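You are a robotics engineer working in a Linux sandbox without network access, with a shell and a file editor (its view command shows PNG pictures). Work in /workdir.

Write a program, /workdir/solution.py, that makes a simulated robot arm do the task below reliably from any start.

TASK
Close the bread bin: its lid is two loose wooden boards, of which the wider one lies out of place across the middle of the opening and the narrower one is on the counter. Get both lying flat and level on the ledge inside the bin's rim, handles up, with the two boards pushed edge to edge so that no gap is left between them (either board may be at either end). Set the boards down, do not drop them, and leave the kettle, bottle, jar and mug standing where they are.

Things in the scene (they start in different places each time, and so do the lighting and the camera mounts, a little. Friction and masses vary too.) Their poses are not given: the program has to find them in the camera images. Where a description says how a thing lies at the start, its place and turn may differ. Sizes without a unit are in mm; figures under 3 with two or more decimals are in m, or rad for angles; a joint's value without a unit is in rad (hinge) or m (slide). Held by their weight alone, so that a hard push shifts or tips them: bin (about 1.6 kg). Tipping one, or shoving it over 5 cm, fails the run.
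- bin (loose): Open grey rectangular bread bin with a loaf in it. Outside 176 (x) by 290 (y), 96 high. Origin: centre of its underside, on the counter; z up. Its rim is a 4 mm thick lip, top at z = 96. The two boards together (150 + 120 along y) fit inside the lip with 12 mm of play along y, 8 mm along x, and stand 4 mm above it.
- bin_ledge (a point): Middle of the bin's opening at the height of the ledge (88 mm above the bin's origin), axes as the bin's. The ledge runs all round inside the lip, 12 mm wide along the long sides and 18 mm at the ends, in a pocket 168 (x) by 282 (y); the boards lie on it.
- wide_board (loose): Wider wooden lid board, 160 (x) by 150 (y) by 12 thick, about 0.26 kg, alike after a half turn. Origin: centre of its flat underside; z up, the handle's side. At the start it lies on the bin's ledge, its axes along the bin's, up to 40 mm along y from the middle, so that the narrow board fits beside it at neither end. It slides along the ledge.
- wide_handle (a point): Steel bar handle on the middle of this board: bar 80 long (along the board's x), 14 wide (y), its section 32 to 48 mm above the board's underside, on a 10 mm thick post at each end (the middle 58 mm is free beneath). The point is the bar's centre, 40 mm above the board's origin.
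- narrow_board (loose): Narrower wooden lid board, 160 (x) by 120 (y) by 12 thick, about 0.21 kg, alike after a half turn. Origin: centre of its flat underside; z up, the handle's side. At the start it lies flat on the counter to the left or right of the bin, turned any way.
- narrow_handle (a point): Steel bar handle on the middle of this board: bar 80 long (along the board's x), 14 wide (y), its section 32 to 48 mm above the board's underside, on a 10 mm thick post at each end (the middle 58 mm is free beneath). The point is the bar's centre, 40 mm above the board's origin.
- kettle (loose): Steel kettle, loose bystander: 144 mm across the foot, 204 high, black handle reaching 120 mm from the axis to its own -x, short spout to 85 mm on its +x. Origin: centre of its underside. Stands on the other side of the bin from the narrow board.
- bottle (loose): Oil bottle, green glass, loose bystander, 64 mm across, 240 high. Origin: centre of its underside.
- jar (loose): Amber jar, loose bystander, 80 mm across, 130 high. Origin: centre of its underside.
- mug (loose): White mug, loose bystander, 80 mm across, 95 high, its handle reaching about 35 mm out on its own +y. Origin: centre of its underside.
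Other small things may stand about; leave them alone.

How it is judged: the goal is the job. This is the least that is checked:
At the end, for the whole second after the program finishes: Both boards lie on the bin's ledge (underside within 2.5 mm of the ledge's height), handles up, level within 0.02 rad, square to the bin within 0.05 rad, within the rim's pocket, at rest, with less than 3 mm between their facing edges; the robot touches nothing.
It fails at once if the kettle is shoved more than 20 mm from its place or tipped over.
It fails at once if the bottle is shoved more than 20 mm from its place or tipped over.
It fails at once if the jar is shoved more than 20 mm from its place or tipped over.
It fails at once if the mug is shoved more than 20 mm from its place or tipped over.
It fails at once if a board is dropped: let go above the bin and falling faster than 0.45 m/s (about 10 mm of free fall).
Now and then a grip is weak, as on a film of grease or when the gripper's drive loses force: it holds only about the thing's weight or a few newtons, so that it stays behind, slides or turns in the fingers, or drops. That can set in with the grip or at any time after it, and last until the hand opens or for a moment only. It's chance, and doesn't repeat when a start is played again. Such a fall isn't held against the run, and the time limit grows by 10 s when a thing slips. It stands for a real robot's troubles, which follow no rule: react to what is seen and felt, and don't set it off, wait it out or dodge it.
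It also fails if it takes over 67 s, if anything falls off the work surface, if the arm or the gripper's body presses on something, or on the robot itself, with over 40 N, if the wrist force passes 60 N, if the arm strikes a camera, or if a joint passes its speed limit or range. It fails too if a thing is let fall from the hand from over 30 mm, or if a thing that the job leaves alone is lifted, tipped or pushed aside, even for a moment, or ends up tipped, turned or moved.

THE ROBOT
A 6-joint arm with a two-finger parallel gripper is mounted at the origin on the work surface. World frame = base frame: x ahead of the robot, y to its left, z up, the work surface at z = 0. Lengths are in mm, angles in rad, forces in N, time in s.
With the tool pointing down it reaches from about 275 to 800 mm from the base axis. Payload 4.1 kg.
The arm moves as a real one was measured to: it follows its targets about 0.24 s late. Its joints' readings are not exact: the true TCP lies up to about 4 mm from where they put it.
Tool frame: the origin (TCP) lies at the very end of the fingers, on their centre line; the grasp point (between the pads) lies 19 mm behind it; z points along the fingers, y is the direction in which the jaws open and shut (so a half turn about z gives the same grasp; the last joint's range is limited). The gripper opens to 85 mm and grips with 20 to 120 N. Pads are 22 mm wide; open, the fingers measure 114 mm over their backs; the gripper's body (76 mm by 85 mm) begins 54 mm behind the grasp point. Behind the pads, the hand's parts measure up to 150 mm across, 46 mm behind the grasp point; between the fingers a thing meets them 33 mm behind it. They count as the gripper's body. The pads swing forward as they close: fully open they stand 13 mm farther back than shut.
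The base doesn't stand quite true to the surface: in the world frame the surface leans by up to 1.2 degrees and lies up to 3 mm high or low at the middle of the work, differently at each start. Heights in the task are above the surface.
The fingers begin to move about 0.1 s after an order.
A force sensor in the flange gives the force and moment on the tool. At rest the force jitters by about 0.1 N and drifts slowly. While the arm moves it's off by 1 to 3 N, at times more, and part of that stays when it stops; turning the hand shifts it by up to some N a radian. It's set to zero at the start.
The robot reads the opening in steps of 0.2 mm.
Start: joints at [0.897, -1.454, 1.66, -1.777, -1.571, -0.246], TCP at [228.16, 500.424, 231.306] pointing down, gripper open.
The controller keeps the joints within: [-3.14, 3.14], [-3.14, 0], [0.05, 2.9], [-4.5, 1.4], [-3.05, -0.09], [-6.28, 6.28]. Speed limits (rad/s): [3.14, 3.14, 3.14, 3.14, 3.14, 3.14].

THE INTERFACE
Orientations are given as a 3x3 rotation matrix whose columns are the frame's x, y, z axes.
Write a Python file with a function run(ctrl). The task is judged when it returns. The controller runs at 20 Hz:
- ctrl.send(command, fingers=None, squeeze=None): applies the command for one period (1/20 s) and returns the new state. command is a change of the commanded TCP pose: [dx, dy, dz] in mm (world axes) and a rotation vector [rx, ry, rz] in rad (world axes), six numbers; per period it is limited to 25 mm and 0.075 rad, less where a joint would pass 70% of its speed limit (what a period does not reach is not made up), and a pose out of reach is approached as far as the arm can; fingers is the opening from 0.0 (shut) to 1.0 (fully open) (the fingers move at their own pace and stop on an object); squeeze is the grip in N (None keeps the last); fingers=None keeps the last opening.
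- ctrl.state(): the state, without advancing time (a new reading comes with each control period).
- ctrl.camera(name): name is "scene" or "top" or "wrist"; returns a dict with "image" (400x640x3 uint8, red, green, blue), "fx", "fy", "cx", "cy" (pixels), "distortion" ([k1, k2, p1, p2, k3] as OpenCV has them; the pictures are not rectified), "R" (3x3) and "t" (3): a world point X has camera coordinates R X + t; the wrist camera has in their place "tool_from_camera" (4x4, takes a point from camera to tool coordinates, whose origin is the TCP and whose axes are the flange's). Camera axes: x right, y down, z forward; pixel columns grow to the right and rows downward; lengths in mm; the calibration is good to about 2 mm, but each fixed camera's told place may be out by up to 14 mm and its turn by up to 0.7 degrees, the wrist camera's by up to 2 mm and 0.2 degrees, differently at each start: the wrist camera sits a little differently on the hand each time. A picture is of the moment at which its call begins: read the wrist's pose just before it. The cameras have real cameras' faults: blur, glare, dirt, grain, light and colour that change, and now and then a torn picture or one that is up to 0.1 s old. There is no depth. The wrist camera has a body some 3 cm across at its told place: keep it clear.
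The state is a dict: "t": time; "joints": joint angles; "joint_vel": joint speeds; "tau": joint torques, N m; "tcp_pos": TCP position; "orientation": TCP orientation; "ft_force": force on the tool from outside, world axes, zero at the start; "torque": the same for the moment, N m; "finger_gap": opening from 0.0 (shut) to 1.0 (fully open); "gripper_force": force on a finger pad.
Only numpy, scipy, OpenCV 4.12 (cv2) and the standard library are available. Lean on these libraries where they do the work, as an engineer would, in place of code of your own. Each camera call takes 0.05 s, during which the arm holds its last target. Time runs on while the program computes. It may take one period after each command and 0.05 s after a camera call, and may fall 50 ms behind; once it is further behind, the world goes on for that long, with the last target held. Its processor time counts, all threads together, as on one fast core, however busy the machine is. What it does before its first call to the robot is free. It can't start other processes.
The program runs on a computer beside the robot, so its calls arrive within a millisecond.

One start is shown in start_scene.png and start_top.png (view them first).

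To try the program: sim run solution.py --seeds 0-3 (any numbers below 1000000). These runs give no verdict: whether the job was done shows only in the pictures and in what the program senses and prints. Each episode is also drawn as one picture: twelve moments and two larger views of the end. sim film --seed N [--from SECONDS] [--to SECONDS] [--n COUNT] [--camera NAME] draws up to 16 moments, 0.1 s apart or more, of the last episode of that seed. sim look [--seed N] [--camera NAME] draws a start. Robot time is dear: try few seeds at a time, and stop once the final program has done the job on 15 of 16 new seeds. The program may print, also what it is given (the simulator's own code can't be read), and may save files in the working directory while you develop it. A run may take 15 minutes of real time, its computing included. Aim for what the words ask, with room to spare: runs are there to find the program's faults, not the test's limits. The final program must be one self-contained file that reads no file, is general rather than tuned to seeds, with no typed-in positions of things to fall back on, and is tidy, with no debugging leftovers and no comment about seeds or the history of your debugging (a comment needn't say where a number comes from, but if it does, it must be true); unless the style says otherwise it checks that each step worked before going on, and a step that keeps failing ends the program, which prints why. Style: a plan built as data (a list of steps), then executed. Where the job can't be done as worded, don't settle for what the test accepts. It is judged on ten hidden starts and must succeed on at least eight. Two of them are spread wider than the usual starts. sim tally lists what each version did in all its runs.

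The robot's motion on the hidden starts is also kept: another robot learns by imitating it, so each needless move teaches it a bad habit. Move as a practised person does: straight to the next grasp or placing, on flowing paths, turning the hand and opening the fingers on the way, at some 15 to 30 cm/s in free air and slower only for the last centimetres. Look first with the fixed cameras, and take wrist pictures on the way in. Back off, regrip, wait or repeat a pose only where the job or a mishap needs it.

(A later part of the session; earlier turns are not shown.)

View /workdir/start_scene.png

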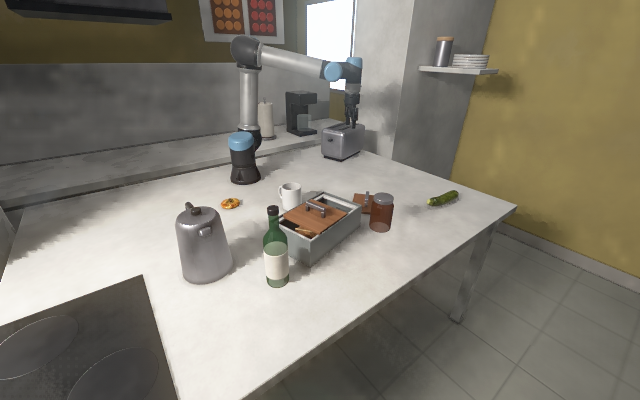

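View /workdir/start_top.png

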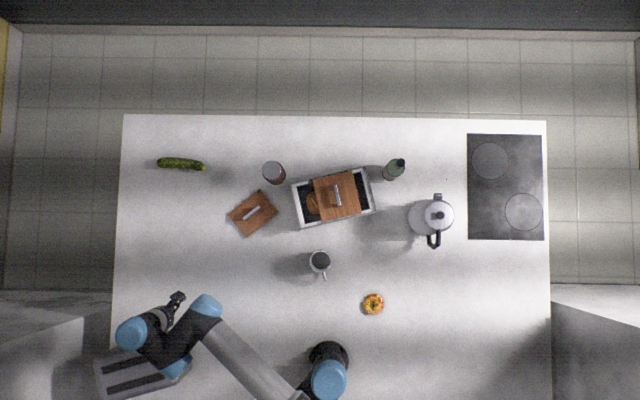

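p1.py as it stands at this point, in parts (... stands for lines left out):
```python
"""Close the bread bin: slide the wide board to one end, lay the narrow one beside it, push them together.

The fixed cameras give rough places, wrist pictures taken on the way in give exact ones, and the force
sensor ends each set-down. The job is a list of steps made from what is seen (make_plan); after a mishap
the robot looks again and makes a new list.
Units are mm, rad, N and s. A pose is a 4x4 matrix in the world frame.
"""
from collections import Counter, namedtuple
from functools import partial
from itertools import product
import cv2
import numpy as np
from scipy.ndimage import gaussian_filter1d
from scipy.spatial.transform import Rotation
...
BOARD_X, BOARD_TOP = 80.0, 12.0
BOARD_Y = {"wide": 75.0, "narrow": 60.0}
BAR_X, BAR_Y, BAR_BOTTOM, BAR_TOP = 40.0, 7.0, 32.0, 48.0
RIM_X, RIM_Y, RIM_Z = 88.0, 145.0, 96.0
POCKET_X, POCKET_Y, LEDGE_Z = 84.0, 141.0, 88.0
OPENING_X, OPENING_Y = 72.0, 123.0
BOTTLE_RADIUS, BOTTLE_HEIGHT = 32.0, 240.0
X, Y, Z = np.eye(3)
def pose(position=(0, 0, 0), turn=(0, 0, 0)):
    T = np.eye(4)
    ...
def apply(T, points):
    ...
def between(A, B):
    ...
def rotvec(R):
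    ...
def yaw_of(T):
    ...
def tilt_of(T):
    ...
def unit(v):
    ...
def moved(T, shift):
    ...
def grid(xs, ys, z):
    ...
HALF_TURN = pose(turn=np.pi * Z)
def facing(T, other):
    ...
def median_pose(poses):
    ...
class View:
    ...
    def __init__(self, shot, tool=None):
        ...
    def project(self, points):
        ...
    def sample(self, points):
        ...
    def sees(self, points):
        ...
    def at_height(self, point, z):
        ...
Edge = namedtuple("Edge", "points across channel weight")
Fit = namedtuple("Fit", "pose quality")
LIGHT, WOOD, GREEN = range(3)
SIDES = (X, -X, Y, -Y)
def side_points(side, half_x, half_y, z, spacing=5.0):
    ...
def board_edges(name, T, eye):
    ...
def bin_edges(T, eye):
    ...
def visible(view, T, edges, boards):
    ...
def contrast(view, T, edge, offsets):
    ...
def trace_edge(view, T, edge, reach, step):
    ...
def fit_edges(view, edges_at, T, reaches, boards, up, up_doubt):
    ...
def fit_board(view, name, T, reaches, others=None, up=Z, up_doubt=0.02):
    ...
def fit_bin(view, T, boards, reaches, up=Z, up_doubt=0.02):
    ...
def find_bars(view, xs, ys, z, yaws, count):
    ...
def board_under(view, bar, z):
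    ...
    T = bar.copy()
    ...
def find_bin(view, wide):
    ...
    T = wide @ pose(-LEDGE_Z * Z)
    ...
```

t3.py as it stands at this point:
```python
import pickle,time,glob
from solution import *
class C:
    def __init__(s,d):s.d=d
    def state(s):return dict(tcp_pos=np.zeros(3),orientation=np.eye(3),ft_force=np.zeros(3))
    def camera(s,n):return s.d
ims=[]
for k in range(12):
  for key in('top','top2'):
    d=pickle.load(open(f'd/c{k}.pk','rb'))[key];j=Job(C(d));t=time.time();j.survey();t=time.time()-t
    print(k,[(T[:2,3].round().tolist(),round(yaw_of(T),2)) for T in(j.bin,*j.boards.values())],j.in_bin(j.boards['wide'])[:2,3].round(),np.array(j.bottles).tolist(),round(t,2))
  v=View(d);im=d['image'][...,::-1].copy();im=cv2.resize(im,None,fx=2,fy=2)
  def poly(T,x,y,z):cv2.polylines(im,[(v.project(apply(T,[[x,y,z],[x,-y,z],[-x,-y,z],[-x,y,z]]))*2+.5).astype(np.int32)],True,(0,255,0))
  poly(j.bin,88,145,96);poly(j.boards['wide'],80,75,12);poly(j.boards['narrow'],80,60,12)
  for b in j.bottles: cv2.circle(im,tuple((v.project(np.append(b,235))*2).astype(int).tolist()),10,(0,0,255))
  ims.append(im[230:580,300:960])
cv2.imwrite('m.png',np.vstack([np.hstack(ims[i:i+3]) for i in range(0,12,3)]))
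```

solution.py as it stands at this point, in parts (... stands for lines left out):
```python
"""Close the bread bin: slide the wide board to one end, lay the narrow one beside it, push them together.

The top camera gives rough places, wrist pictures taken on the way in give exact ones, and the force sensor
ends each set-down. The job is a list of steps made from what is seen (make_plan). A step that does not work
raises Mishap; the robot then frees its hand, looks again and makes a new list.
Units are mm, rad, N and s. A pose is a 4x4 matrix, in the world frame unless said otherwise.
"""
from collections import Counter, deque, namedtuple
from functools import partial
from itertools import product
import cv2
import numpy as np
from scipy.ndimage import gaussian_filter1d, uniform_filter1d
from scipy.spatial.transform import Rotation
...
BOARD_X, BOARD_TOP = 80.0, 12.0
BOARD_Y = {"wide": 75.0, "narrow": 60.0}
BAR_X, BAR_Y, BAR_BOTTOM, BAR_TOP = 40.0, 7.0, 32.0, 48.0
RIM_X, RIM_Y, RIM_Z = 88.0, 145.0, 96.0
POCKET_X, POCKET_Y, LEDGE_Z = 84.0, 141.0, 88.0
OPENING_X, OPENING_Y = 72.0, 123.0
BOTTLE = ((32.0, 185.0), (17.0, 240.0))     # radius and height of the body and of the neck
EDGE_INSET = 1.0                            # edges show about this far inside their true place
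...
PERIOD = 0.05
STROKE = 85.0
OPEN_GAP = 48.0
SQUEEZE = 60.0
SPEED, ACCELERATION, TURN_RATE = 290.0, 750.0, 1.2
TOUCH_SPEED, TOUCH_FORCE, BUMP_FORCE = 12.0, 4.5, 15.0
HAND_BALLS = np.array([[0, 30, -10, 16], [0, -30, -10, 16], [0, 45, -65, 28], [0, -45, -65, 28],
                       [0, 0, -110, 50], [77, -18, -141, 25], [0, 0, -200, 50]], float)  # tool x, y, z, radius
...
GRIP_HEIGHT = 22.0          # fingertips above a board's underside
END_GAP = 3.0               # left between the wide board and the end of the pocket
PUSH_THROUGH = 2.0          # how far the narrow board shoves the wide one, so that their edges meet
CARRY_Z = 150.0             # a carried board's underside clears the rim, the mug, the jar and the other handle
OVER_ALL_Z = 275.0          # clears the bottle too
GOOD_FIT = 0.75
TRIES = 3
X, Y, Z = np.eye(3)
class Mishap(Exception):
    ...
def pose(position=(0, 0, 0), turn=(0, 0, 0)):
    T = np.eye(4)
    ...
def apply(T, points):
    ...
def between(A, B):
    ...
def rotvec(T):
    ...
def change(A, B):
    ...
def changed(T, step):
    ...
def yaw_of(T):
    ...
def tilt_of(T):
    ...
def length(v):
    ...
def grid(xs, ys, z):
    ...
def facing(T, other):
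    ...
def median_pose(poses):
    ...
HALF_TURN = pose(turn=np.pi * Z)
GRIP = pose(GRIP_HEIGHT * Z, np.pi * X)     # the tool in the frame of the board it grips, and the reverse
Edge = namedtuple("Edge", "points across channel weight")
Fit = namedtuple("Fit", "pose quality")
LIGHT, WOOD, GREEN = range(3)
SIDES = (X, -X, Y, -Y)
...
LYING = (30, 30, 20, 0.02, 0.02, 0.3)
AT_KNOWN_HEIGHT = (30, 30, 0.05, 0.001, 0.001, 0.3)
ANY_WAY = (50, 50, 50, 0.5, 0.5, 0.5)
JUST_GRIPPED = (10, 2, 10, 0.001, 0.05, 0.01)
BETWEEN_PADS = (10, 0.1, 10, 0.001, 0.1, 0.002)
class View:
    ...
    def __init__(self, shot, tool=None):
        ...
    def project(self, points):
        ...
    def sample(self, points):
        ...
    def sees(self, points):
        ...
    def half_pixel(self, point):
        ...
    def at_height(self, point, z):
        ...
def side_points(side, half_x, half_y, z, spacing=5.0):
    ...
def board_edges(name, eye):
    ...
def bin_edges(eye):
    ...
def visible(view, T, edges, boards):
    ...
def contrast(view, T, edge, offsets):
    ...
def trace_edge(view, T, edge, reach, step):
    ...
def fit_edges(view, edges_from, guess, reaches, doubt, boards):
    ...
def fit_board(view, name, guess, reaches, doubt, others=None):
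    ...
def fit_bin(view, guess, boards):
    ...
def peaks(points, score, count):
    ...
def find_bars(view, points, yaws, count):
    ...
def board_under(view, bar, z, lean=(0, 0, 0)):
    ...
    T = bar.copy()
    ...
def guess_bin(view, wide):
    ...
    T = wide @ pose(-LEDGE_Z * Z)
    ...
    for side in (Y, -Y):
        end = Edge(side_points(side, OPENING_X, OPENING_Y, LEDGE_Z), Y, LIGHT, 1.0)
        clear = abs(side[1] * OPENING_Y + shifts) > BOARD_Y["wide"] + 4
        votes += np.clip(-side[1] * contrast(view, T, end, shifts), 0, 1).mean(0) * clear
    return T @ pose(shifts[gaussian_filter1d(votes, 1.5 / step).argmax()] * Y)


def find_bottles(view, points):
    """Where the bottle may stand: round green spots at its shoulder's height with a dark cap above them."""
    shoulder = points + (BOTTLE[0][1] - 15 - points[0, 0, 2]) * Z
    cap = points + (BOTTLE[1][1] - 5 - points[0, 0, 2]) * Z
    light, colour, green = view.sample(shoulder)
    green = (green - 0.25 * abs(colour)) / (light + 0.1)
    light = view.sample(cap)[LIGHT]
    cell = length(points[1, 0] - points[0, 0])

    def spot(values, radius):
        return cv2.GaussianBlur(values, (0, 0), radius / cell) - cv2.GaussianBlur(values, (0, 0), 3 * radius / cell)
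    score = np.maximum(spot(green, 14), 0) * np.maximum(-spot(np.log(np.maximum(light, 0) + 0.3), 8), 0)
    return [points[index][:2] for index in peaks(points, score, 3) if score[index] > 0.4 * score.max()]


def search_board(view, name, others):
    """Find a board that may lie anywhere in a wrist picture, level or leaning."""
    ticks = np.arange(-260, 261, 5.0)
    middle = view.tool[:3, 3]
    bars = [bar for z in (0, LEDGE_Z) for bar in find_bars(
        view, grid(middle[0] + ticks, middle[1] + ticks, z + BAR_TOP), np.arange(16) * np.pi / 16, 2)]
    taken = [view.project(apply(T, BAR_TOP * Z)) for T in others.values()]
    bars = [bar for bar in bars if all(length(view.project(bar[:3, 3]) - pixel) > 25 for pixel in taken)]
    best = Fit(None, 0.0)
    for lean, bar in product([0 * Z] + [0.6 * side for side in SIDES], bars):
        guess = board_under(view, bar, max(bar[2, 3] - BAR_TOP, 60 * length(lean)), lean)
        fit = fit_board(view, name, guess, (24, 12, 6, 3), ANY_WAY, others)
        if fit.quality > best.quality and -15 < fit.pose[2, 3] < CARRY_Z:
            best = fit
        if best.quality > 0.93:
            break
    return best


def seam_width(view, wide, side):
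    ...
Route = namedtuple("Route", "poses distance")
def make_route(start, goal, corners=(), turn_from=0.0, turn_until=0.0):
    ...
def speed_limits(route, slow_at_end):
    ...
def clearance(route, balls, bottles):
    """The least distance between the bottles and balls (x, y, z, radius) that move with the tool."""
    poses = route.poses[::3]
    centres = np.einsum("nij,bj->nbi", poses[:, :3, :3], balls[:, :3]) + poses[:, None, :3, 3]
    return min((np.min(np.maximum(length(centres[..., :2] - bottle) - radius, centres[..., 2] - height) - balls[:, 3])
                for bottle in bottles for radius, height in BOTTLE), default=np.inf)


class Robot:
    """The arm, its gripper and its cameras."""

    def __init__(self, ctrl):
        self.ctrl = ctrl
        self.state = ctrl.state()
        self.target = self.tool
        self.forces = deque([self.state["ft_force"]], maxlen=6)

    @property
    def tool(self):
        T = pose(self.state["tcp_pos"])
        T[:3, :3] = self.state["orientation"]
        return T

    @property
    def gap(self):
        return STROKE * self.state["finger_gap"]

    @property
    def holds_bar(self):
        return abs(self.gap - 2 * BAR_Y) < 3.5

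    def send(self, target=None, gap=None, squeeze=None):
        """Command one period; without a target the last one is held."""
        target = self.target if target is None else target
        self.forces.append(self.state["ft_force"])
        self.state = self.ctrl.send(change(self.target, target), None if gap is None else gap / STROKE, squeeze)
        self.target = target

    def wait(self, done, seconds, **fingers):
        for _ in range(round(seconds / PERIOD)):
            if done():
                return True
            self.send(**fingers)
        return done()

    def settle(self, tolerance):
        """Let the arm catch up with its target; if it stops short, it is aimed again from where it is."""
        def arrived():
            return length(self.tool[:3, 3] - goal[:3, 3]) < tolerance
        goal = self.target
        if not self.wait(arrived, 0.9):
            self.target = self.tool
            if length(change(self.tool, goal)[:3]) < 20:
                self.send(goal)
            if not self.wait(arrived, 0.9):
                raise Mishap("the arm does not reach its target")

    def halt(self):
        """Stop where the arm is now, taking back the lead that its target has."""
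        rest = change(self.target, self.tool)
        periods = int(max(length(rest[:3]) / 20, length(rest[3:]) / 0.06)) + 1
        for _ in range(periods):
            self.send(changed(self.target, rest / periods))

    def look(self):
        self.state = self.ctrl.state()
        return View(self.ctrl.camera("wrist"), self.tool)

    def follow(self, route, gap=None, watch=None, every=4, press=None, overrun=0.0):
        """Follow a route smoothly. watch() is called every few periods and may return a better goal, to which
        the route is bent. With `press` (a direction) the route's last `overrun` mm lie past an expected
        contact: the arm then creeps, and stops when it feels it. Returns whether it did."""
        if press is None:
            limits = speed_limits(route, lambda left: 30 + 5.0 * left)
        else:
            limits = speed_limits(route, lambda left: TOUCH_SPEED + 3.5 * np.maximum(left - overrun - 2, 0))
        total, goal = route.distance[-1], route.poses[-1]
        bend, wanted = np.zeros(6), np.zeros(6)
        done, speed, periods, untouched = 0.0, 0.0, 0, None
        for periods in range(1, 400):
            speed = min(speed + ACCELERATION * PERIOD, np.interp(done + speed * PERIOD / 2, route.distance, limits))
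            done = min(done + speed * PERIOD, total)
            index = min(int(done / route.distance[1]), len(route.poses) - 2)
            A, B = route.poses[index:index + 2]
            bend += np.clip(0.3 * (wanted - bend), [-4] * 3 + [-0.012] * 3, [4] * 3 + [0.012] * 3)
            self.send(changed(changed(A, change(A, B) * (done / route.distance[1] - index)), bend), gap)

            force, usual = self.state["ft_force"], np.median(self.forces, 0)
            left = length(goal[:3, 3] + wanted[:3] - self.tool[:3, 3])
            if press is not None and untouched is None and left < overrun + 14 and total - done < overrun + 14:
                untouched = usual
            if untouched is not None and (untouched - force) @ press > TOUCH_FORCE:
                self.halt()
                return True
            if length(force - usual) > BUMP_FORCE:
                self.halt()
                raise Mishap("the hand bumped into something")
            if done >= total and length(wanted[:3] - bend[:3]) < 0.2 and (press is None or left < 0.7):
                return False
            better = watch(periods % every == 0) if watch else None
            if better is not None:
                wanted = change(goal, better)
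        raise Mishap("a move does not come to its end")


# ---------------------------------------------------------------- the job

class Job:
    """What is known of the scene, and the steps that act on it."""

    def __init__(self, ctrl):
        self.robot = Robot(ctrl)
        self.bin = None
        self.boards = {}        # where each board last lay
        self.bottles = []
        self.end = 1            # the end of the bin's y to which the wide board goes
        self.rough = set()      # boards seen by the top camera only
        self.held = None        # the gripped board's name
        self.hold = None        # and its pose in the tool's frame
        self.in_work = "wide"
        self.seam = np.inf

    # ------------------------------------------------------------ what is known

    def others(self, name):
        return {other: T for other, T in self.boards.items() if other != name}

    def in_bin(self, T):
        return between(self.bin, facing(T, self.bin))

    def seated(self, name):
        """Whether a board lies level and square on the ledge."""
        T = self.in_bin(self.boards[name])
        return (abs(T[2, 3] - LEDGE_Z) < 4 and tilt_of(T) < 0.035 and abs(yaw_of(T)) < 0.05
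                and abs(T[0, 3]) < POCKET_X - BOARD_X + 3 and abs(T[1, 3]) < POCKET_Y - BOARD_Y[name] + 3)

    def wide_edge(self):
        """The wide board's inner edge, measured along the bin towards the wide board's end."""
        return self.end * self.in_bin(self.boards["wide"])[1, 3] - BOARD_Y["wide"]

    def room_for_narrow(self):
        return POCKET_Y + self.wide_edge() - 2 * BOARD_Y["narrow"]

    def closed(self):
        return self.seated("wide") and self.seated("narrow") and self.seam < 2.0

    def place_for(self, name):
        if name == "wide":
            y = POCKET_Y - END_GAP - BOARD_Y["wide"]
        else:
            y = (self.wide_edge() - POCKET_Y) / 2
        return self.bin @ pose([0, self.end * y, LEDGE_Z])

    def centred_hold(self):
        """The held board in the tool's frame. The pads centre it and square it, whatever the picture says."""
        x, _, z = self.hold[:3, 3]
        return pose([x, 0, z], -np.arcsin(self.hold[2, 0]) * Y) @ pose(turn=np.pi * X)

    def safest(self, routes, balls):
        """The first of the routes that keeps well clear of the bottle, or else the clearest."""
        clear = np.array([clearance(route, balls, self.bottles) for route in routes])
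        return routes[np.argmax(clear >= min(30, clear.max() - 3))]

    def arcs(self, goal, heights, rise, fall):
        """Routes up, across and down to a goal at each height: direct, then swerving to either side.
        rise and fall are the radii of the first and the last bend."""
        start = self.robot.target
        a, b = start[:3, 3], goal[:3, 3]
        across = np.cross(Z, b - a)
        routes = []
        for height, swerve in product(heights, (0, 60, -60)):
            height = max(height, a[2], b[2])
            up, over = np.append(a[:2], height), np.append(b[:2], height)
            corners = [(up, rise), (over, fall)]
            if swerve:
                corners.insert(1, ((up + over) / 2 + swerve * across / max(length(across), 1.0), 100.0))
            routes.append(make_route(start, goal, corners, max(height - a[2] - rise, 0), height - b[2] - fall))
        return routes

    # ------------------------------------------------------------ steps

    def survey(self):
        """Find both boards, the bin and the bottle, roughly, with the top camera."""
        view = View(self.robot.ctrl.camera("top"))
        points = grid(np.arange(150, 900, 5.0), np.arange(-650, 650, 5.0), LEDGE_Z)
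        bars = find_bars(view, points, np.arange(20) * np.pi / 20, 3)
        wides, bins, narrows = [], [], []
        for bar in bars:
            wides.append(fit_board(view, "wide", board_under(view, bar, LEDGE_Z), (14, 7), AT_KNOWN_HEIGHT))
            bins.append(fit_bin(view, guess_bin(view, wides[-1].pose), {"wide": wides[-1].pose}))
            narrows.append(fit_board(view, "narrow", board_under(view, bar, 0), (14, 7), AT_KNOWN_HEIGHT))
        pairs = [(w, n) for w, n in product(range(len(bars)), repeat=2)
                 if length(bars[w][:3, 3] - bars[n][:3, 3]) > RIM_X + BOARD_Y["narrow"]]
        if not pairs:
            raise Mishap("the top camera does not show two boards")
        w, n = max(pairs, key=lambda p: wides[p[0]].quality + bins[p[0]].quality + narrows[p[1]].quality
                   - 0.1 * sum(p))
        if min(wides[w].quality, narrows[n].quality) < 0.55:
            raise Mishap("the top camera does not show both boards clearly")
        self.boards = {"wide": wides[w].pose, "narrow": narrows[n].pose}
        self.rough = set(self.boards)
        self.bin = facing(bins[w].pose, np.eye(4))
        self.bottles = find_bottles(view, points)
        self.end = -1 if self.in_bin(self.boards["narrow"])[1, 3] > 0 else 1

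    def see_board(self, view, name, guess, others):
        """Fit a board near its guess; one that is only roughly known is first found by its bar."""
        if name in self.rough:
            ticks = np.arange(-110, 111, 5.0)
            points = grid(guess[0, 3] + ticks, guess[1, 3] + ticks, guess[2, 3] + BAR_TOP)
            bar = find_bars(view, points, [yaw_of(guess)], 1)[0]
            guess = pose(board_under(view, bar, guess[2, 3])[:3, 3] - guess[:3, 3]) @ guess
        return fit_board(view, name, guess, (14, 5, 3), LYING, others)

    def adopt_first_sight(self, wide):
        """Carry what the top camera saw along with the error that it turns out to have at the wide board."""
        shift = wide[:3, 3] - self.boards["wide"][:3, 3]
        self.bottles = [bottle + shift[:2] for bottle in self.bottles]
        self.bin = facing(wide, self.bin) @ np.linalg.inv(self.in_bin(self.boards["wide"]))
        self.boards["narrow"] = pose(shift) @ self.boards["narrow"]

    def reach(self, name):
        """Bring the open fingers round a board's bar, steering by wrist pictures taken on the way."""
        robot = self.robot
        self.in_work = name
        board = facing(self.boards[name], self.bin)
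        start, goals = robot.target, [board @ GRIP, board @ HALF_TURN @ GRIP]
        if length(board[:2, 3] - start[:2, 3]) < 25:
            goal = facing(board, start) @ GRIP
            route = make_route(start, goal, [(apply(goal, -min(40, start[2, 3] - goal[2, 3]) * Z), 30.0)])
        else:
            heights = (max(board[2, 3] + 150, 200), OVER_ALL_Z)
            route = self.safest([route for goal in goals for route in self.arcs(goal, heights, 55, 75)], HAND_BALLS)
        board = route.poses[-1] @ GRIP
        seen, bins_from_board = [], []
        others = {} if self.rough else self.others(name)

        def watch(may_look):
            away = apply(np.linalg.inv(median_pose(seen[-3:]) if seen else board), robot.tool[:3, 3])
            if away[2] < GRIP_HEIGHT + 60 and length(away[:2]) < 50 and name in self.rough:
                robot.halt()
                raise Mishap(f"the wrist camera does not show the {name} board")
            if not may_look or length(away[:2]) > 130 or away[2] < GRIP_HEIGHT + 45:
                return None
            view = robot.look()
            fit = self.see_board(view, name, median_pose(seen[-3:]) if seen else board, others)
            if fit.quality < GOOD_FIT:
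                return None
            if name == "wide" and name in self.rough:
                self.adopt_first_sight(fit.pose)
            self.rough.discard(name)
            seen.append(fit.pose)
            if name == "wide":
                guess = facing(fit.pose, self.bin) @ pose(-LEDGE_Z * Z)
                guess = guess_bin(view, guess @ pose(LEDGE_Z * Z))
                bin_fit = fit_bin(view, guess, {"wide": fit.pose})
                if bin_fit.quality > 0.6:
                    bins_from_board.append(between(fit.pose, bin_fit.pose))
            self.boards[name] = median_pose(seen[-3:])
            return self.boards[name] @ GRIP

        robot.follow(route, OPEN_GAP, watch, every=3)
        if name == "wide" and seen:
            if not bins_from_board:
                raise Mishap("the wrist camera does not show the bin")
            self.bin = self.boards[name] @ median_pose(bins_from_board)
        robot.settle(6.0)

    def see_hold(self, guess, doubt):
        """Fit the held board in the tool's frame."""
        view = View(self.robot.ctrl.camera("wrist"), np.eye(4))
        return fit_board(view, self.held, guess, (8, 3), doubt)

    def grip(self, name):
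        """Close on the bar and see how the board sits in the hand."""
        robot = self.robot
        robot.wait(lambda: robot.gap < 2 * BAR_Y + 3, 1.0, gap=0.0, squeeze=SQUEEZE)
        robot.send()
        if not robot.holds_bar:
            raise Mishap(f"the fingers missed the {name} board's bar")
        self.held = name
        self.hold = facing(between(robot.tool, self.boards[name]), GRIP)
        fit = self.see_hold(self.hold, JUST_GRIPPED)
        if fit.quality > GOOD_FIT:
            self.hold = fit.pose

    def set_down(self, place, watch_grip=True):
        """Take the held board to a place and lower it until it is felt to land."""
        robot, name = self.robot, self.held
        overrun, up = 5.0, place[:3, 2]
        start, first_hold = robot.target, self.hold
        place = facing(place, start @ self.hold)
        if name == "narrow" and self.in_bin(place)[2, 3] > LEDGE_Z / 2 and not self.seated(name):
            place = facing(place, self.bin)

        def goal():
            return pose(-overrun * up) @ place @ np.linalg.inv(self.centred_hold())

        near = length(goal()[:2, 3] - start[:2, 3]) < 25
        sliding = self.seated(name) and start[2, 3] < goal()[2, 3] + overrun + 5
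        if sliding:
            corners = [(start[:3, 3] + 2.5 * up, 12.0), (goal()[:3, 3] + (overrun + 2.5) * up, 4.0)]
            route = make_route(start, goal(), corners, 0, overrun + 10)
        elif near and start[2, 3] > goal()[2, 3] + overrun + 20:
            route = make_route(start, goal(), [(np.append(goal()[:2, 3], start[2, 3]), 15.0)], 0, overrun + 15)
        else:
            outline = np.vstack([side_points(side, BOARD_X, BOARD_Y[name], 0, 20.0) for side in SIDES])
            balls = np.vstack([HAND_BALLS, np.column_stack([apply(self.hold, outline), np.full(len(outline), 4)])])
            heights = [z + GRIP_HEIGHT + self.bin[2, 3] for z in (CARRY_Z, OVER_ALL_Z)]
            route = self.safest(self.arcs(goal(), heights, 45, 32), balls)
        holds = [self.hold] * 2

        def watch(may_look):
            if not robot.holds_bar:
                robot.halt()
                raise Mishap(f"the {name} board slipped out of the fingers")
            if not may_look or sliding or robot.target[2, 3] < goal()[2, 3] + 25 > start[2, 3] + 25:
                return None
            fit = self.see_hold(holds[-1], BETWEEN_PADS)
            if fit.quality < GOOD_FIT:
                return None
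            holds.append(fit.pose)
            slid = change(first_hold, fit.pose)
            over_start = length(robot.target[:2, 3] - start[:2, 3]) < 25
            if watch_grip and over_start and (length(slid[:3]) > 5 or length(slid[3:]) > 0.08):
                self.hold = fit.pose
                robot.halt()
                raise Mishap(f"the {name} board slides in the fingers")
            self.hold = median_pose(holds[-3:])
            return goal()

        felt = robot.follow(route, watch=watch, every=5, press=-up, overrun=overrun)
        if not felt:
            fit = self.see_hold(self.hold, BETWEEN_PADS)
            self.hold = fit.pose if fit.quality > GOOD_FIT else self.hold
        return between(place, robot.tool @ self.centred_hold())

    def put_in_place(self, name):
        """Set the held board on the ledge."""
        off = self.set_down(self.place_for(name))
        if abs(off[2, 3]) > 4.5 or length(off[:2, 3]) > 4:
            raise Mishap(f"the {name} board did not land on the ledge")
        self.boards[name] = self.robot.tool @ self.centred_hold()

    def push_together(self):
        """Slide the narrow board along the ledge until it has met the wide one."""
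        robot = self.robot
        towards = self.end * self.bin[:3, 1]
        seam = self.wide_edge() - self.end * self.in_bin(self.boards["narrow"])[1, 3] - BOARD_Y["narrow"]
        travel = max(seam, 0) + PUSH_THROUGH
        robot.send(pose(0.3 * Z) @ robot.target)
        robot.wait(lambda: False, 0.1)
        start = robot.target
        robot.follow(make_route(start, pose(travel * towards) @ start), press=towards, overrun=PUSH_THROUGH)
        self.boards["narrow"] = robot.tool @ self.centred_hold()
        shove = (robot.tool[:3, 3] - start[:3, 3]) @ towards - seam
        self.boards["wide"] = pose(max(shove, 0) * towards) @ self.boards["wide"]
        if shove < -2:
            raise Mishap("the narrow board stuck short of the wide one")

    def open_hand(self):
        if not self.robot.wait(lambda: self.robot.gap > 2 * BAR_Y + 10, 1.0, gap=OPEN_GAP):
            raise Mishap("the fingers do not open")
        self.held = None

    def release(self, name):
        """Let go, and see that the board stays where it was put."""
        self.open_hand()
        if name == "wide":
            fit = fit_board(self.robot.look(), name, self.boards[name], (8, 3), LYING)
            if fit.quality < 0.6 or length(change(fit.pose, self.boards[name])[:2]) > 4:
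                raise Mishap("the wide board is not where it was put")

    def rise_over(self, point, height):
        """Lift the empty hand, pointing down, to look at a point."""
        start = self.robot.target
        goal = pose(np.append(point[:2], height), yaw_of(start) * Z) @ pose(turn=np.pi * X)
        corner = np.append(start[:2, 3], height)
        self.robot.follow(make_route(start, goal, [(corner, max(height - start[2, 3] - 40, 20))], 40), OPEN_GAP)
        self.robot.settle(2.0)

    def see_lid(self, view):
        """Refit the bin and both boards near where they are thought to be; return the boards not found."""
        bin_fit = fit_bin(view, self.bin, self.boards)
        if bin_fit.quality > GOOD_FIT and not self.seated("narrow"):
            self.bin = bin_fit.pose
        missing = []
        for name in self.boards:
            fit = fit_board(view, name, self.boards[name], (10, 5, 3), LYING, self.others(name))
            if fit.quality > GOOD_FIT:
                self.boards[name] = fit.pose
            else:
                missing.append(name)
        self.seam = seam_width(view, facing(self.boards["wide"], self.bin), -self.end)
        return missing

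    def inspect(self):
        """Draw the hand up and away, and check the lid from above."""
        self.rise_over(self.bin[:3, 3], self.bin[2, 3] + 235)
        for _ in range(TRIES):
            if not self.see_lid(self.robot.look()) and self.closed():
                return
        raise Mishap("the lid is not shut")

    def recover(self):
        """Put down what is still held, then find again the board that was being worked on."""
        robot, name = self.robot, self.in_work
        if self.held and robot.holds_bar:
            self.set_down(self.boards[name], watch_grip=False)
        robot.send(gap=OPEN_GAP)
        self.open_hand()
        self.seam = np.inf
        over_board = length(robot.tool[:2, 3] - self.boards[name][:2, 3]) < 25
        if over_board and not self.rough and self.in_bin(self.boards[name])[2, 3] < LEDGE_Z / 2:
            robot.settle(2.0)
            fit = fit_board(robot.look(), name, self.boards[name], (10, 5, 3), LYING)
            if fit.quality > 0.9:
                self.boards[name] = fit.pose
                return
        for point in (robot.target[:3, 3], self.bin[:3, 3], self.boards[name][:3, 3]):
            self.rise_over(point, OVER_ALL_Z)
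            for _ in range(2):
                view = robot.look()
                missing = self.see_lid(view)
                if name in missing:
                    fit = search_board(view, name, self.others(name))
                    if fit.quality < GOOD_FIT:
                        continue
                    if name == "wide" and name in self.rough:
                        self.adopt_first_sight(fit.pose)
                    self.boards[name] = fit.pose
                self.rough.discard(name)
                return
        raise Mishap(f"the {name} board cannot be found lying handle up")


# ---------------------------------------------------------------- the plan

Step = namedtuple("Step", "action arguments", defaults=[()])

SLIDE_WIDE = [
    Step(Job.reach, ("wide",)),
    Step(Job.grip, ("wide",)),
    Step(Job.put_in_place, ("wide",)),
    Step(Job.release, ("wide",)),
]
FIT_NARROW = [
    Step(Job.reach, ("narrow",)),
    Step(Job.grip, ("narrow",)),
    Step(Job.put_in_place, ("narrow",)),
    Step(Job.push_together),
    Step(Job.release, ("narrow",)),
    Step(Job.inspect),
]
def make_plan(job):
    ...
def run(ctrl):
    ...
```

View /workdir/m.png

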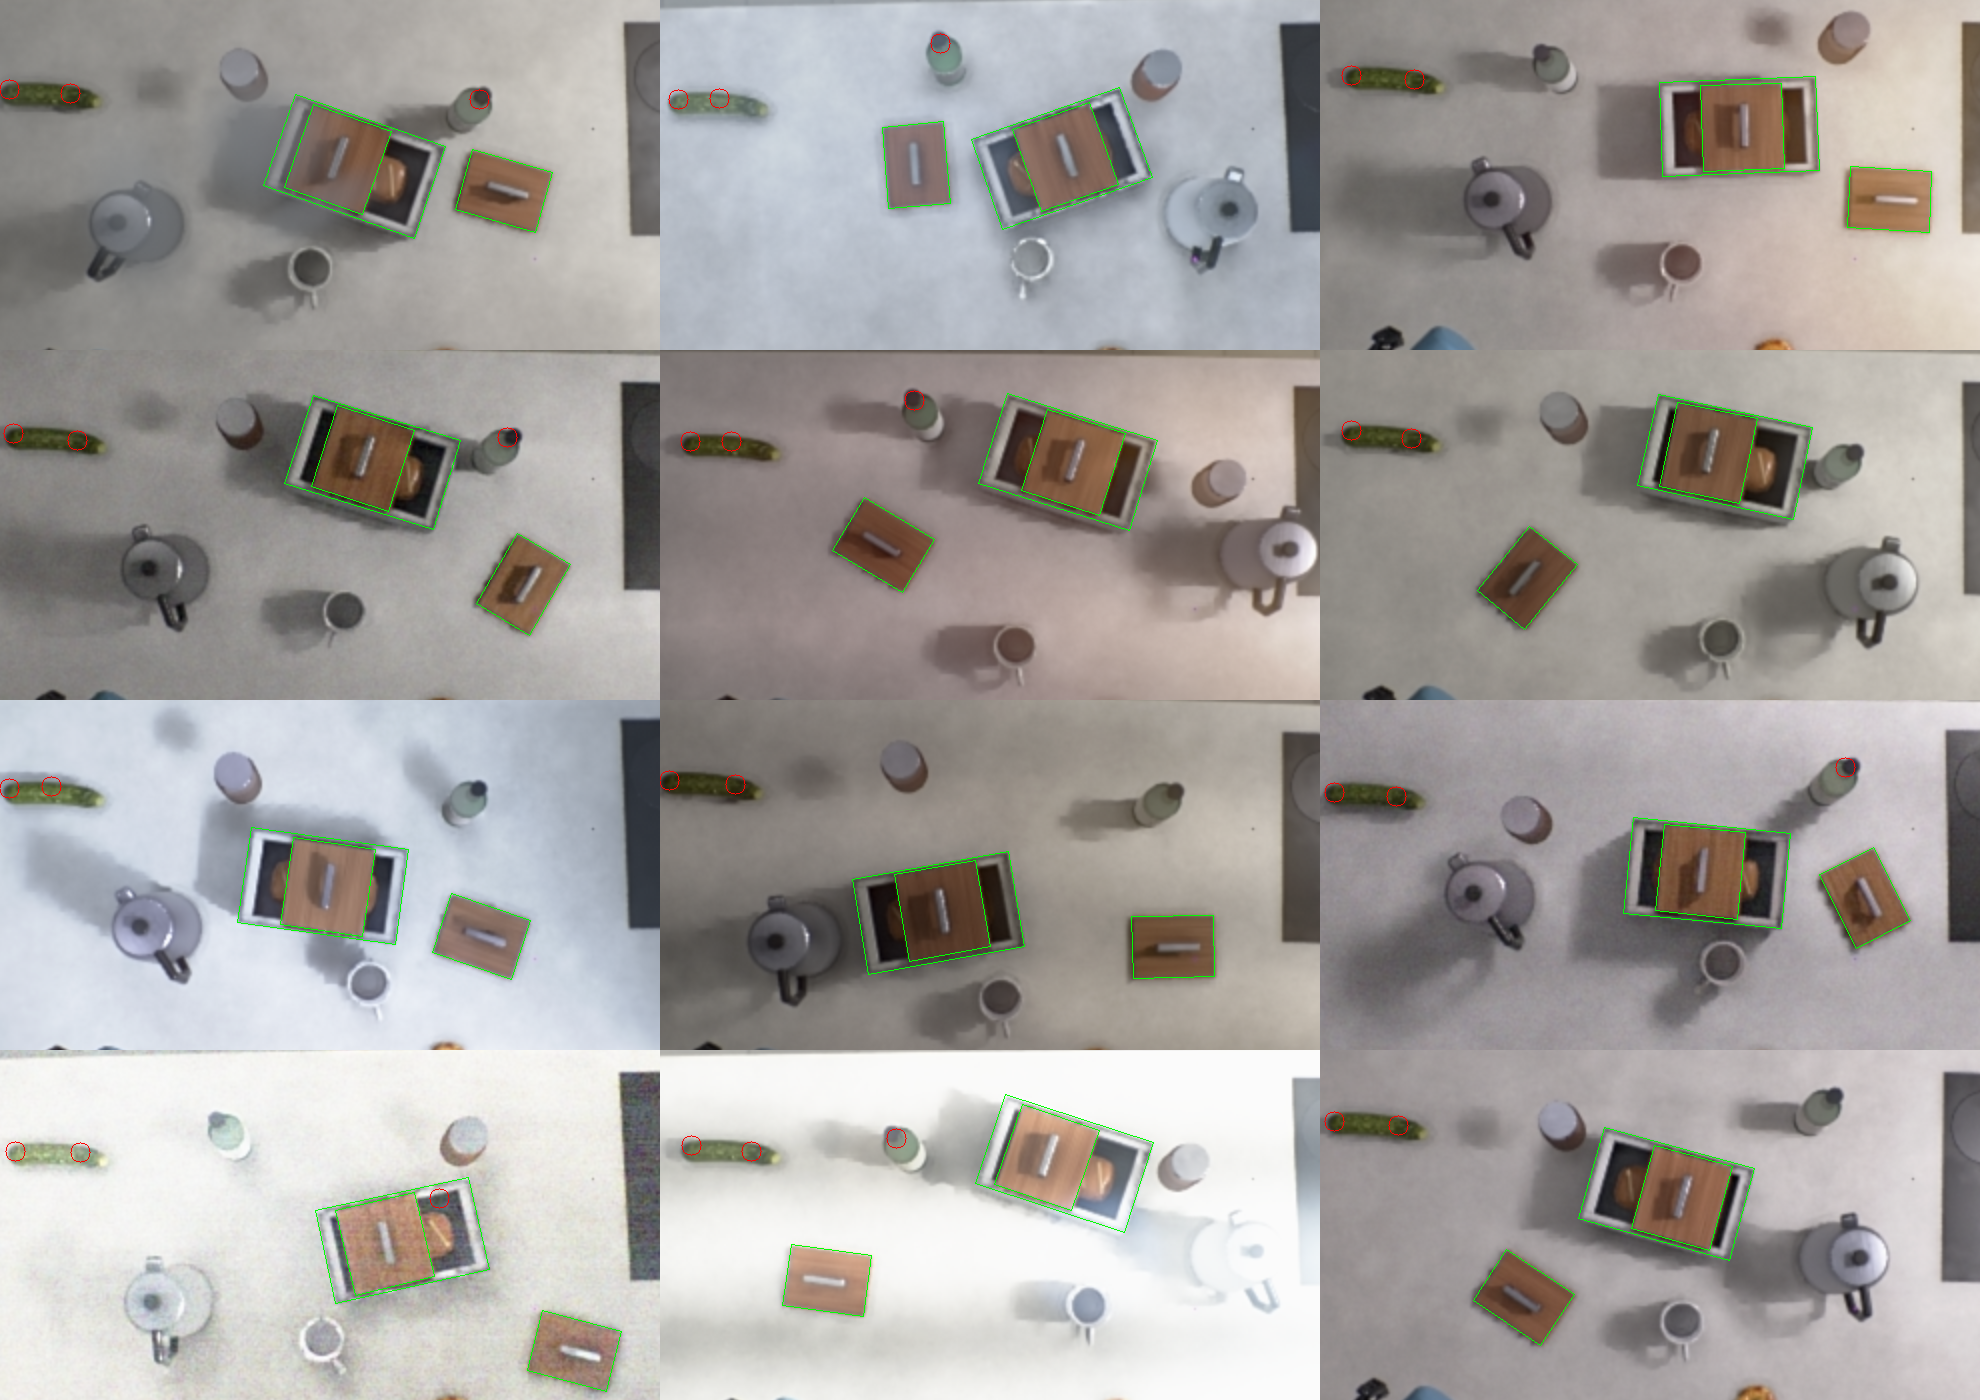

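```bash
cd /workdir; python - <<'E'
s=open('solution.py').read()
a=s.index('def find_bottles');b=s.index('def search_board')
s=s[:a]+'''def find_bottles(top, side, xs, ys):
    """Where the bottle may stand: from above a lone green spot with a dark cap, from the side green high up."""
    cell = xs[1] - xs[0]

    def greenness(view, z):
        light, colour, green = view.sample(grid(xs, ys, z))
        return (green - 0.25 * colour) / (light + 0.2)

    def blur(values, radius):
        return cv2.GaussianBlur(values, (0, 0), radius / cell)

    def disc(radius):
        return cv2.getStructuringElement(cv2.MORPH_ELLIPSE, (2 * int(radius / cell) + 1,) * 2)

    shoulder = blur(greenness(top, 165), 11)
    ring = disc(60)
    ring[1:-1, 1:-1] -= disc(60 - cell)
    spot = np.maximum(shoulder - cv2.dilate(shoulder, ring), 0)
    dark = -np.log(np.maximum(top.sample(grid(xs, ys, 235))[LIGHT], 0) + 0.3)
    cap = np.maximum(blur(dark, 7) - blur(dark, 25), 0)
    neck = blur(sum(greenness(side, z) for z in (160, 175, 190)) / 3, 6)
    neck = cv2.dilate(np.clip(neck - blur(neck, 60), 0, 0.08), disc(40))
    score = spot * (cap + 0.03) * (neck + 0.02)
    points = grid(xs, ys, 0)
    return [points[index][:2] for index in peaks(points, score, 3) if score[index] > 0.25 * score.max()]


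'''+s[b:]
s=s.replace('''        view = View(self.robot.ctrl.camera("top"))
        points = grid(np.arange(150, 900, 5.0), np.arange(-650, 650, 5.0), LEDGE_Z)
        bars = find_bars(view, points,''','''        view, side = (View(self.robot.ctrl.camera(name)) for name in ("top", "scene"))
        xs, ys = np.arange(150, 950, 5.0), np.arange(-650, 650, 5.0)
        bars = find_bars(view, grid(xs, ys, LEDGE_Z),''').replace('find_bottles(view, points)','find_bottles(view, side, xs, ys)').replace('roughly, with the top camera','roughly, with the fixed cameras').replace('The top camera gives rough','The fixed cameras give rough')
open('solution.py','w').write(s)
s=open('t3.py').read()
s=s.replace("def camera(s,n):return s.d","def camera(s,n):return s.d if n=='top' else s.sc").replace("d=pickle.load(open(f'd/c{k}.pk','rb'))[key];j=Job(C(d));","D=pickle.load(open(f'd/c{k}.pk','rb'));d=D[key];c=C(d);c.sc=D[key.replace('top','scene')];j=Job(c);").replace("[(T[:2,3].round().tolist(),round(yaw_of(T),2)) for T in(j.bin,*j.boards.values())],","")
open('t3.py','w').write(s)
E
sed 's/    return \[points\[index\]\[:2\] for index in peaks(points, score, 3)/    print("   ",[round(float(score[i]*1e4),2) for i in peaks(points,score,3)])\n&/' solution.py > sdbg.py; sed 's/from solution/from sdbg/' t3.py > t4.py;  OMP_NUM_THREADS=1 python t4.py
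```

```text
    [22.26, 2.4, 1.83]
0 [ 2. 33.] [[700.0, -205.0]] 0.29
    [22.28, 1.99, 1.67]
0 [ 2. 33.] [[700.0, -205.0]] 0.34
    [31.26, 1.62, 0.95]
1 [-1. -8.] [[790.0, 155.0]] 0.36
    [31.37, 1.53, 0.96]
1 [-1. -8.] [[790.0, 155.0]] 0.39
    [12.68, 1.98, 1.31]
2 [-2. -6.] [[750.0, 245.0]] 0.36
    [12.26, 1.47, 1.42]
2 [-2. -6.] [[750.0, 245.0]] 0.34
    [18.14, 2.37, 1.55]
3 [ 1. 20.] [[730.0, -255.0]] 0.27
    [23.75, 2.88, 1.88]
3 [ 1. 20.] [[730.0, -250.0]] 0.27
    [36.47, 6.2, 1.97]
4 [  1. -10.] [[780.0, 195.0]] 0.25
    [36.71, 6.14, 2.06]
4 [  1. -10.] [[780.0, 195.0]] 0.35
    [23.71, 1.77, 1.34]
5 [-0. 31.] [[690.0, -265.0]] 0.37
    [23.39, 1.58, 1.27]
5 [-0. 31.] [[690.0, -265.0]] 0.37
    [24.69, 6.74, 2.27]
6 [ -1. -10.] [[695.0, -200.0], [725.0, 550.0]] 0.38
    [24.84, 4.74, 1.55]
6 [ -1. -10.] [[695.0, -200.0]] 0.39
    [17.75, 2.5, 1.47]
7 [ 2. -8.] [[715.0, -265.0]] 0.36
    [17.5, 2.22, 1.5]
7 [ 2. -8.] [[715.0, -265.0]] 0.39
    [28.53, 2.59, 1.37]
8 [ 1. 12.] [[765.0, -285.0]] 0.37
    [29.38, 2.72, 2.7]
8 [ 1. 12.] [[765.0, -285.0]] 0.35
    [10.49, 2.74, 1.53]
9 [ 1. 33.] [[770.0, 245.0], [735.0, 585.0]] 0.33
    [12.37, 1.7, 1.51]
9 [ 1. 33.] [[770.0, 240.0]] 0.27
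    [15.32, 1.07, 0.88]
10 [-1. 35.] [[710.0, 225.0]] 0.24
    [17.1, 1.07, 0.84]
10 [-1. 35.] [[710.0, 225.0]] 0.28
    [22.89, 1.73, 1.49]
11 [ -0. -30.] [[775.0, -255.0]] 0.3
    [23.3, 1.7, 1.42]
11 [ -0. -30.] [[775.0, -255.0]] 0.29
```

```bash
cd /workdir; mkdir -p L; cat > wrap.py <<'E'

import pickle,os,time,sys
_run=run
_fe=fit_edges
LOG={'fits':[],'pics':[],'st':[],'ev':[]}
def fit_edges(view,ef,guess,reaches,doubt,boards):
    F=_fe(view,ef,guess,reaches,doubt,boards)
    LOG['fits'].append((len(LOG['pics'])-1,getattr(ef,'args',('bin',))[0],F.pose,F.quality));return F
class Proxy:
    def __init__(s,c):s.c=c
    def state(s):return s.c.state()
    def send(s,cmd,f=None,q=None):
        f=inject(s,cmd,f)
        r=s.c.send(cmd,f,q);LOG['st'].append((np.array(cmd),f,r));return r
    def camera(s,n):
        st=s.c.state();r=s.c.camera(n);LOG['pics'].append((n,st,r));return r
def inject(s,cmd,f):return f
def _wrap(fn):
    def w(job,*a):
        LOG['job']=job;t0=job.robot.state['t'];LOG['cur']=(fn.__name__,a)
        try:return fn(job,*a)
        finally:
            o=''
            if job.bin is not None:
                o=' '.join(f"{n[0]}{job.in_bin(T)[:3,3].round(1).tolist()} y{yaw_of(job.in_bin(T)):.3f} t{tilt_of(job.in_bin(T)):.3f}" for n,T in job.boards.items())
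            if fn.__name__=='grip' and job.hold is not None:o=f"hold {job.hold[:3,3].round(1)} p{job.hold[2,0]:.3f} y{yaw_of(job.hold):.3f}"
            if fn.__name__=='inspect':o+=f' seam {job.seam:.1f}'
            LOG['ev'].append((t0,job.robot.state['t'],fn.__name__,a,o))
            if VERB or fn.__name__ in('inspect','recover'):print(f"{job.robot.state['t']:.2f} {fn.__name__}{a} {o}")
    w.__name__=fn.__name__;return w
VERB=int(open('verb').read())
_W={n:_wrap(getattr(Job,n)) for n in('survey','reach','grip','put_in_place','release','push_together','inspect','recover')}
for n,w in _W.items():setattr(Job,n,w)
for L in(SLIDE_WIDE,FIT_NARROW):L[:]=[s._replace(action=_W[s.action.__name__]) for s in L]
def run(ctrl):
    try:_run(Proxy(ctrl))
    finally:
        j=LOG.pop('job');LOG['bin']=j.bin;LOG['boards']=j.boards
        k=f"{int(time.time()*10)%10**7}";pickle.dump(LOG,open(f'L/{k}.pk','wb'));print('log',k)
E
echo 1 > verb; cat solution.py wrap.py > dev.py; sim run dev.py --seeds 0-2
```

```text
seed 0: ran (22.82 s, 0.17 s of it while the program computed)
  peaks (forces smoothed over 0.04 s; joint_speed as a share of its limit): {'wrist_N': 20.83, 'joint_speed': 0.51}
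  printed:
    0.00 survey() w[1.5, 32.6, 88.0] y0.004 t0.000 n[56.1, -283.9, 0.1] y-1.515 t0.000
    3.62 reach('wide',) w[3.1, 36.7, 88.0] y-0.002 t0.001 n[46.7, -287.4, 33.1] y-1.542 t0.093
    4.03 grip('wide',) hold [-1.9  4.9 23.4] p0.001 y0.000
    5.42 put_in_place('wide',) w[0.3, 63.1, 85.2] y0.000 t0.001 n[46.7, -287.4, 33.1] y-1.542 t0.093
    5.62 release('wide',) w[0.3, 63.1, 85.2] y0.000 t0.001 n[46.7, -287.4, 33.1] y-1.542 t0.093
    5.6 s, release: the wide board is not where it was put
    7.08 recover() w[4.8, 61.8, 87.6] y-0.007 t0.003 n[51.4, -298.4, 21.2] y1.568 t0.090
    10.22 reach('narrow',) w[4.8, 61.8, 87.6] y-0.007 t0.003 n[50.7, -291.5, 27.0] y-1.525 t0.092
    10.62 grip('narrow',) hold [ 0.5  1.3 23. ] p-0.002 y-0.001
    13.53 put_in_place('narrow',) w[4.8, 61.8, 87.6] y-0.007 t0.003 n[50.7, -291.5, 27.0] y-1.525 t0.092
    13.5 s, put_in_place: the narrow board did not land on the ledge
    13.62 recover() w[4.8, 61.8, 87.6] y-0.007 t0.003 n[50.7, -291.5, 27.0] y-1.525 t0.092
    13.6 s, recover: the hand bumped into something
    13.88 recover() w[4.8, 61.8, 87.6] y-0.007 t0.003 n[50.7, -291.5, 27.0] y-1.525 t0.092
    13.9 s, recover: the hand bumped into something
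    17.77 recover() w[4.8, 61.8, 87.6] y-0.007 t0.003 n[49.9, -291.6, 26.0] y-1.524 t0.089
    17.93 reach('narrow',) w[4.8, 61.8, 87.6] y-0.007 t0.003 n[49.9, -291.6, 26.0] y-1.524 t0.089
    18.32 grip('narrow',) hold [-0.2  1.7 22.6] p0.007 y-0.002
    21.18 put_in_place('narrow',) w[4.8, 61.8, 87.6] y-0.007 t0.003 n[49.9, -291.6, 26.0] y-1.524 t0.089
    21.2 s, put_in_place: the narrow board did not land on the ledge
    21.27 recover() w[4.8, 61.8, 87.6] y-0.007 t0.003 n[49.9, -291.6, 26.0] y-1.524 t0.089
    21.3 s, recover: the hand bumped into something
    21.52 recover() w[4.8, 61.8, 87.6] y-0.007 t0.003 n[49.9, -291.6, 26.0] y-1.524 t0.089
    21.5 s, recover: the hand bumped into something
    Giving up: this step has failed 4 times.
    log 2158030
seed 1: ran (17.21 s, 0.16 s of it while the program computed)
  peaks (forces smoothed over 0.04 s; joint_speed as a share of its limit): {'wrist_N': 7.45, 'joint_speed': 0.21}
  printed:
    0.00 survey() w[-0.6, -7.7, 88.0] y-0.004 t0.000 n[86.3, 264.2, -0.0] y-0.243 t0.000
    3.81 reach('wide',) w[-0.7, -5.2, 88.0] y-0.003 t0.000 n[90.2, 263.7, -4.8] y-0.254 t0.020
    4.21 grip('wide',) hold [-2.   0.4 22.5] p0.018 y-0.002
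    5.51 put_in_place('wide',) w[0.0, -62.1, 88.8] y-0.000 t0.001 n[90.2, 263.7, -4.8] y-0.254 t0.020
    5.71 release('wide',) w[0.0, -62.1, 88.8] y-0.000 t0.001 n[90.2, 263.7, -4.8] y-0.254 t0.020
    8.71 reach('narrow',) w[0.0, -62.1, 88.8] y-0.000 t0.001 n[88.8, 265.7, -7.3] y-0.238 t0.029
    9.11 grip('narrow',) hold [-0.8 -0.9 23. ] p-0.009 y-0.000
    12.41 put_in_place('narrow',) w[0.0, -62.1, 88.8] y-0.000 t0.001 n[0.1, 76.9, 84.7] y0.000 t0.001
    13.26 push_together() w[0.0, -63.5, 88.8] y-0.000 t0.001 n[0.0, 71.6, 85.4] y0.000 t0.000
    13.46 release('narrow',) w[0.0, -63.5, 88.8] y-0.000 t0.001 n[0.0, 71.6, 85.4] y0.000 t0.000
    14.96 inspect() w[2.0, -65.7, 85.5] y0.001 t0.009 n[0.0, 75.0, 72.7] y-0.002 t0.005 seam 0.0
    15.0 s, inspect: the lid is not shut
    15.86 recover() w[2.3, -65.4, 85.8] y0.002 t0.013 n[0.3, 70.1, 86.3] y-0.000 t0.013
    The lid is shut.
    log 2157890
seed 2: ran (28.94 s, 0.14 s of it while the program computed)
  peaks (forces smoothed over 0.04 s; joint_speed as a share of its limit): {'wrist_N': 8.48, 'joint_speed': 0.22}
  printed:
    0.00 survey() w[0.8, 19.7, 88.0] y-0.006 t0.000 n[-128.1, -350.6, 0.2] y-0.239 t0.001
    3.94 reach('wide',) w[0.2, 20.3, 88.0] y-0.009 t0.000 n[-133.8, -352.4, 15.1] y-0.253 t0.042
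    4.34 grip('wide',) hold [-2.3  3.8 17.8] p0.080 y-0.005
    6.09 put_in_place('wide',) w[-1.5, 62.8, 83.6] y-0.000 t0.039 n[-133.8, -352.4, 15.1] y-0.253 t0.042
    6.34 release('wide',) w[-1.5, 62.8, 83.6] y-0.000 t0.039 n[-133.8, -352.4, 15.1] y-0.253 t0.042
    9.69 reach('narrow',) w[-1.5, 62.8, 83.6] y-0.000 t0.039 n[-133.3, -354.0, 9.3] y-0.238 t0.037
    10.09 grip('narrow',) hold [-0.8  0.9 22.5] p-0.001 y0.001
    14.59 put_in_place('narrow',) w[-1.5, 62.8, 83.6] y-0.000 t0.039 n[0.2, -76.3, 89.6] y0.000 t0.001
    15.49 push_together() w[-1.5, 64.3, 83.6] y-0.000 t0.039 n[-0.1, -70.7, 90.2] y-0.000 t0.001
    15.69 release('narrow',) w[-1.5, 64.3, 83.6] y-0.000 t0.039 n[-0.1, -70.7, 90.2] y-0.000 t0.001
    17.24 inspect() w[-1.1, 64.3, 83.1] y-0.001 t0.006 n[2.3, -80.2, 75.5] y-0.001 t0.002 seam 0.0
    17.2 s, inspect: the lid is not shut
    18.14 recover() w[-0.8, 64.5, 84.2] y0.002 t0.009 n[2.7, -75.1, 83.9] y0.002 t0.002
    20.04 reach('narrow',) w[-0.8, 64.5, 84.2] y0.002 t0.009 n[1.2, -72.3, 85.4] y-0.001 t0.015
    20.44 grip('narrow',) hold [-1.6  2.2 19.4] p-0.001 y0.001
    21.09 put_in_place('narrow',) w[-0.8, 64.5, 84.2] y0.002 t0.009 n[0.3, -75.2, 88.9] y0.000 t0.002
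    21.89 push_together() w[-0.8, 65.3, 84.2] y0.002 t0.009 n[0.2, -69.5, 89.5] y-0.000 t0.002
    22.09 release('narrow',) w[-0.8, 65.3, 84.2] y0.002 t0.009 n[0.2, -69.5, 89.5] y-0.000 t0.002
    23.64 inspect() w[-1.1, 65.1, 83.2] y-0.001 t0.005 n[3.2, -79.4, 75.5] y-0.004 t0.006 seam 0.0
    23.6 s, inspect: the lid is not shut
    24.54 recover() w[-0.9, 65.3, 83.3] y0.002 t0.012 n[3.4, -74.0, 83.7] y-0.004 t0.009
    26.19 reach('wide',) w[-0.4, 65.5, 84.6] y-0.003 t0.005 n[3.4, -74.0, 83.7] y-0.004 t0.009
    26.2 s, reach: the wrist camera does not show the bin
    27.59 recover() w[-0.0, 65.8, 85.6] y-0.001 t0.008 n[3.9, -69.8, 89.2] y-0.004 t0.016
    The lid is shut.
    log 2158165
seed 0 drawn, picture: /workdir/pics/film_23_0.png
seed 1 drawn, picture: /workdir/pics/film_23_1.png
seed 2 drawn, picture: /workdir/pics/film_23_2.png
3 run
```

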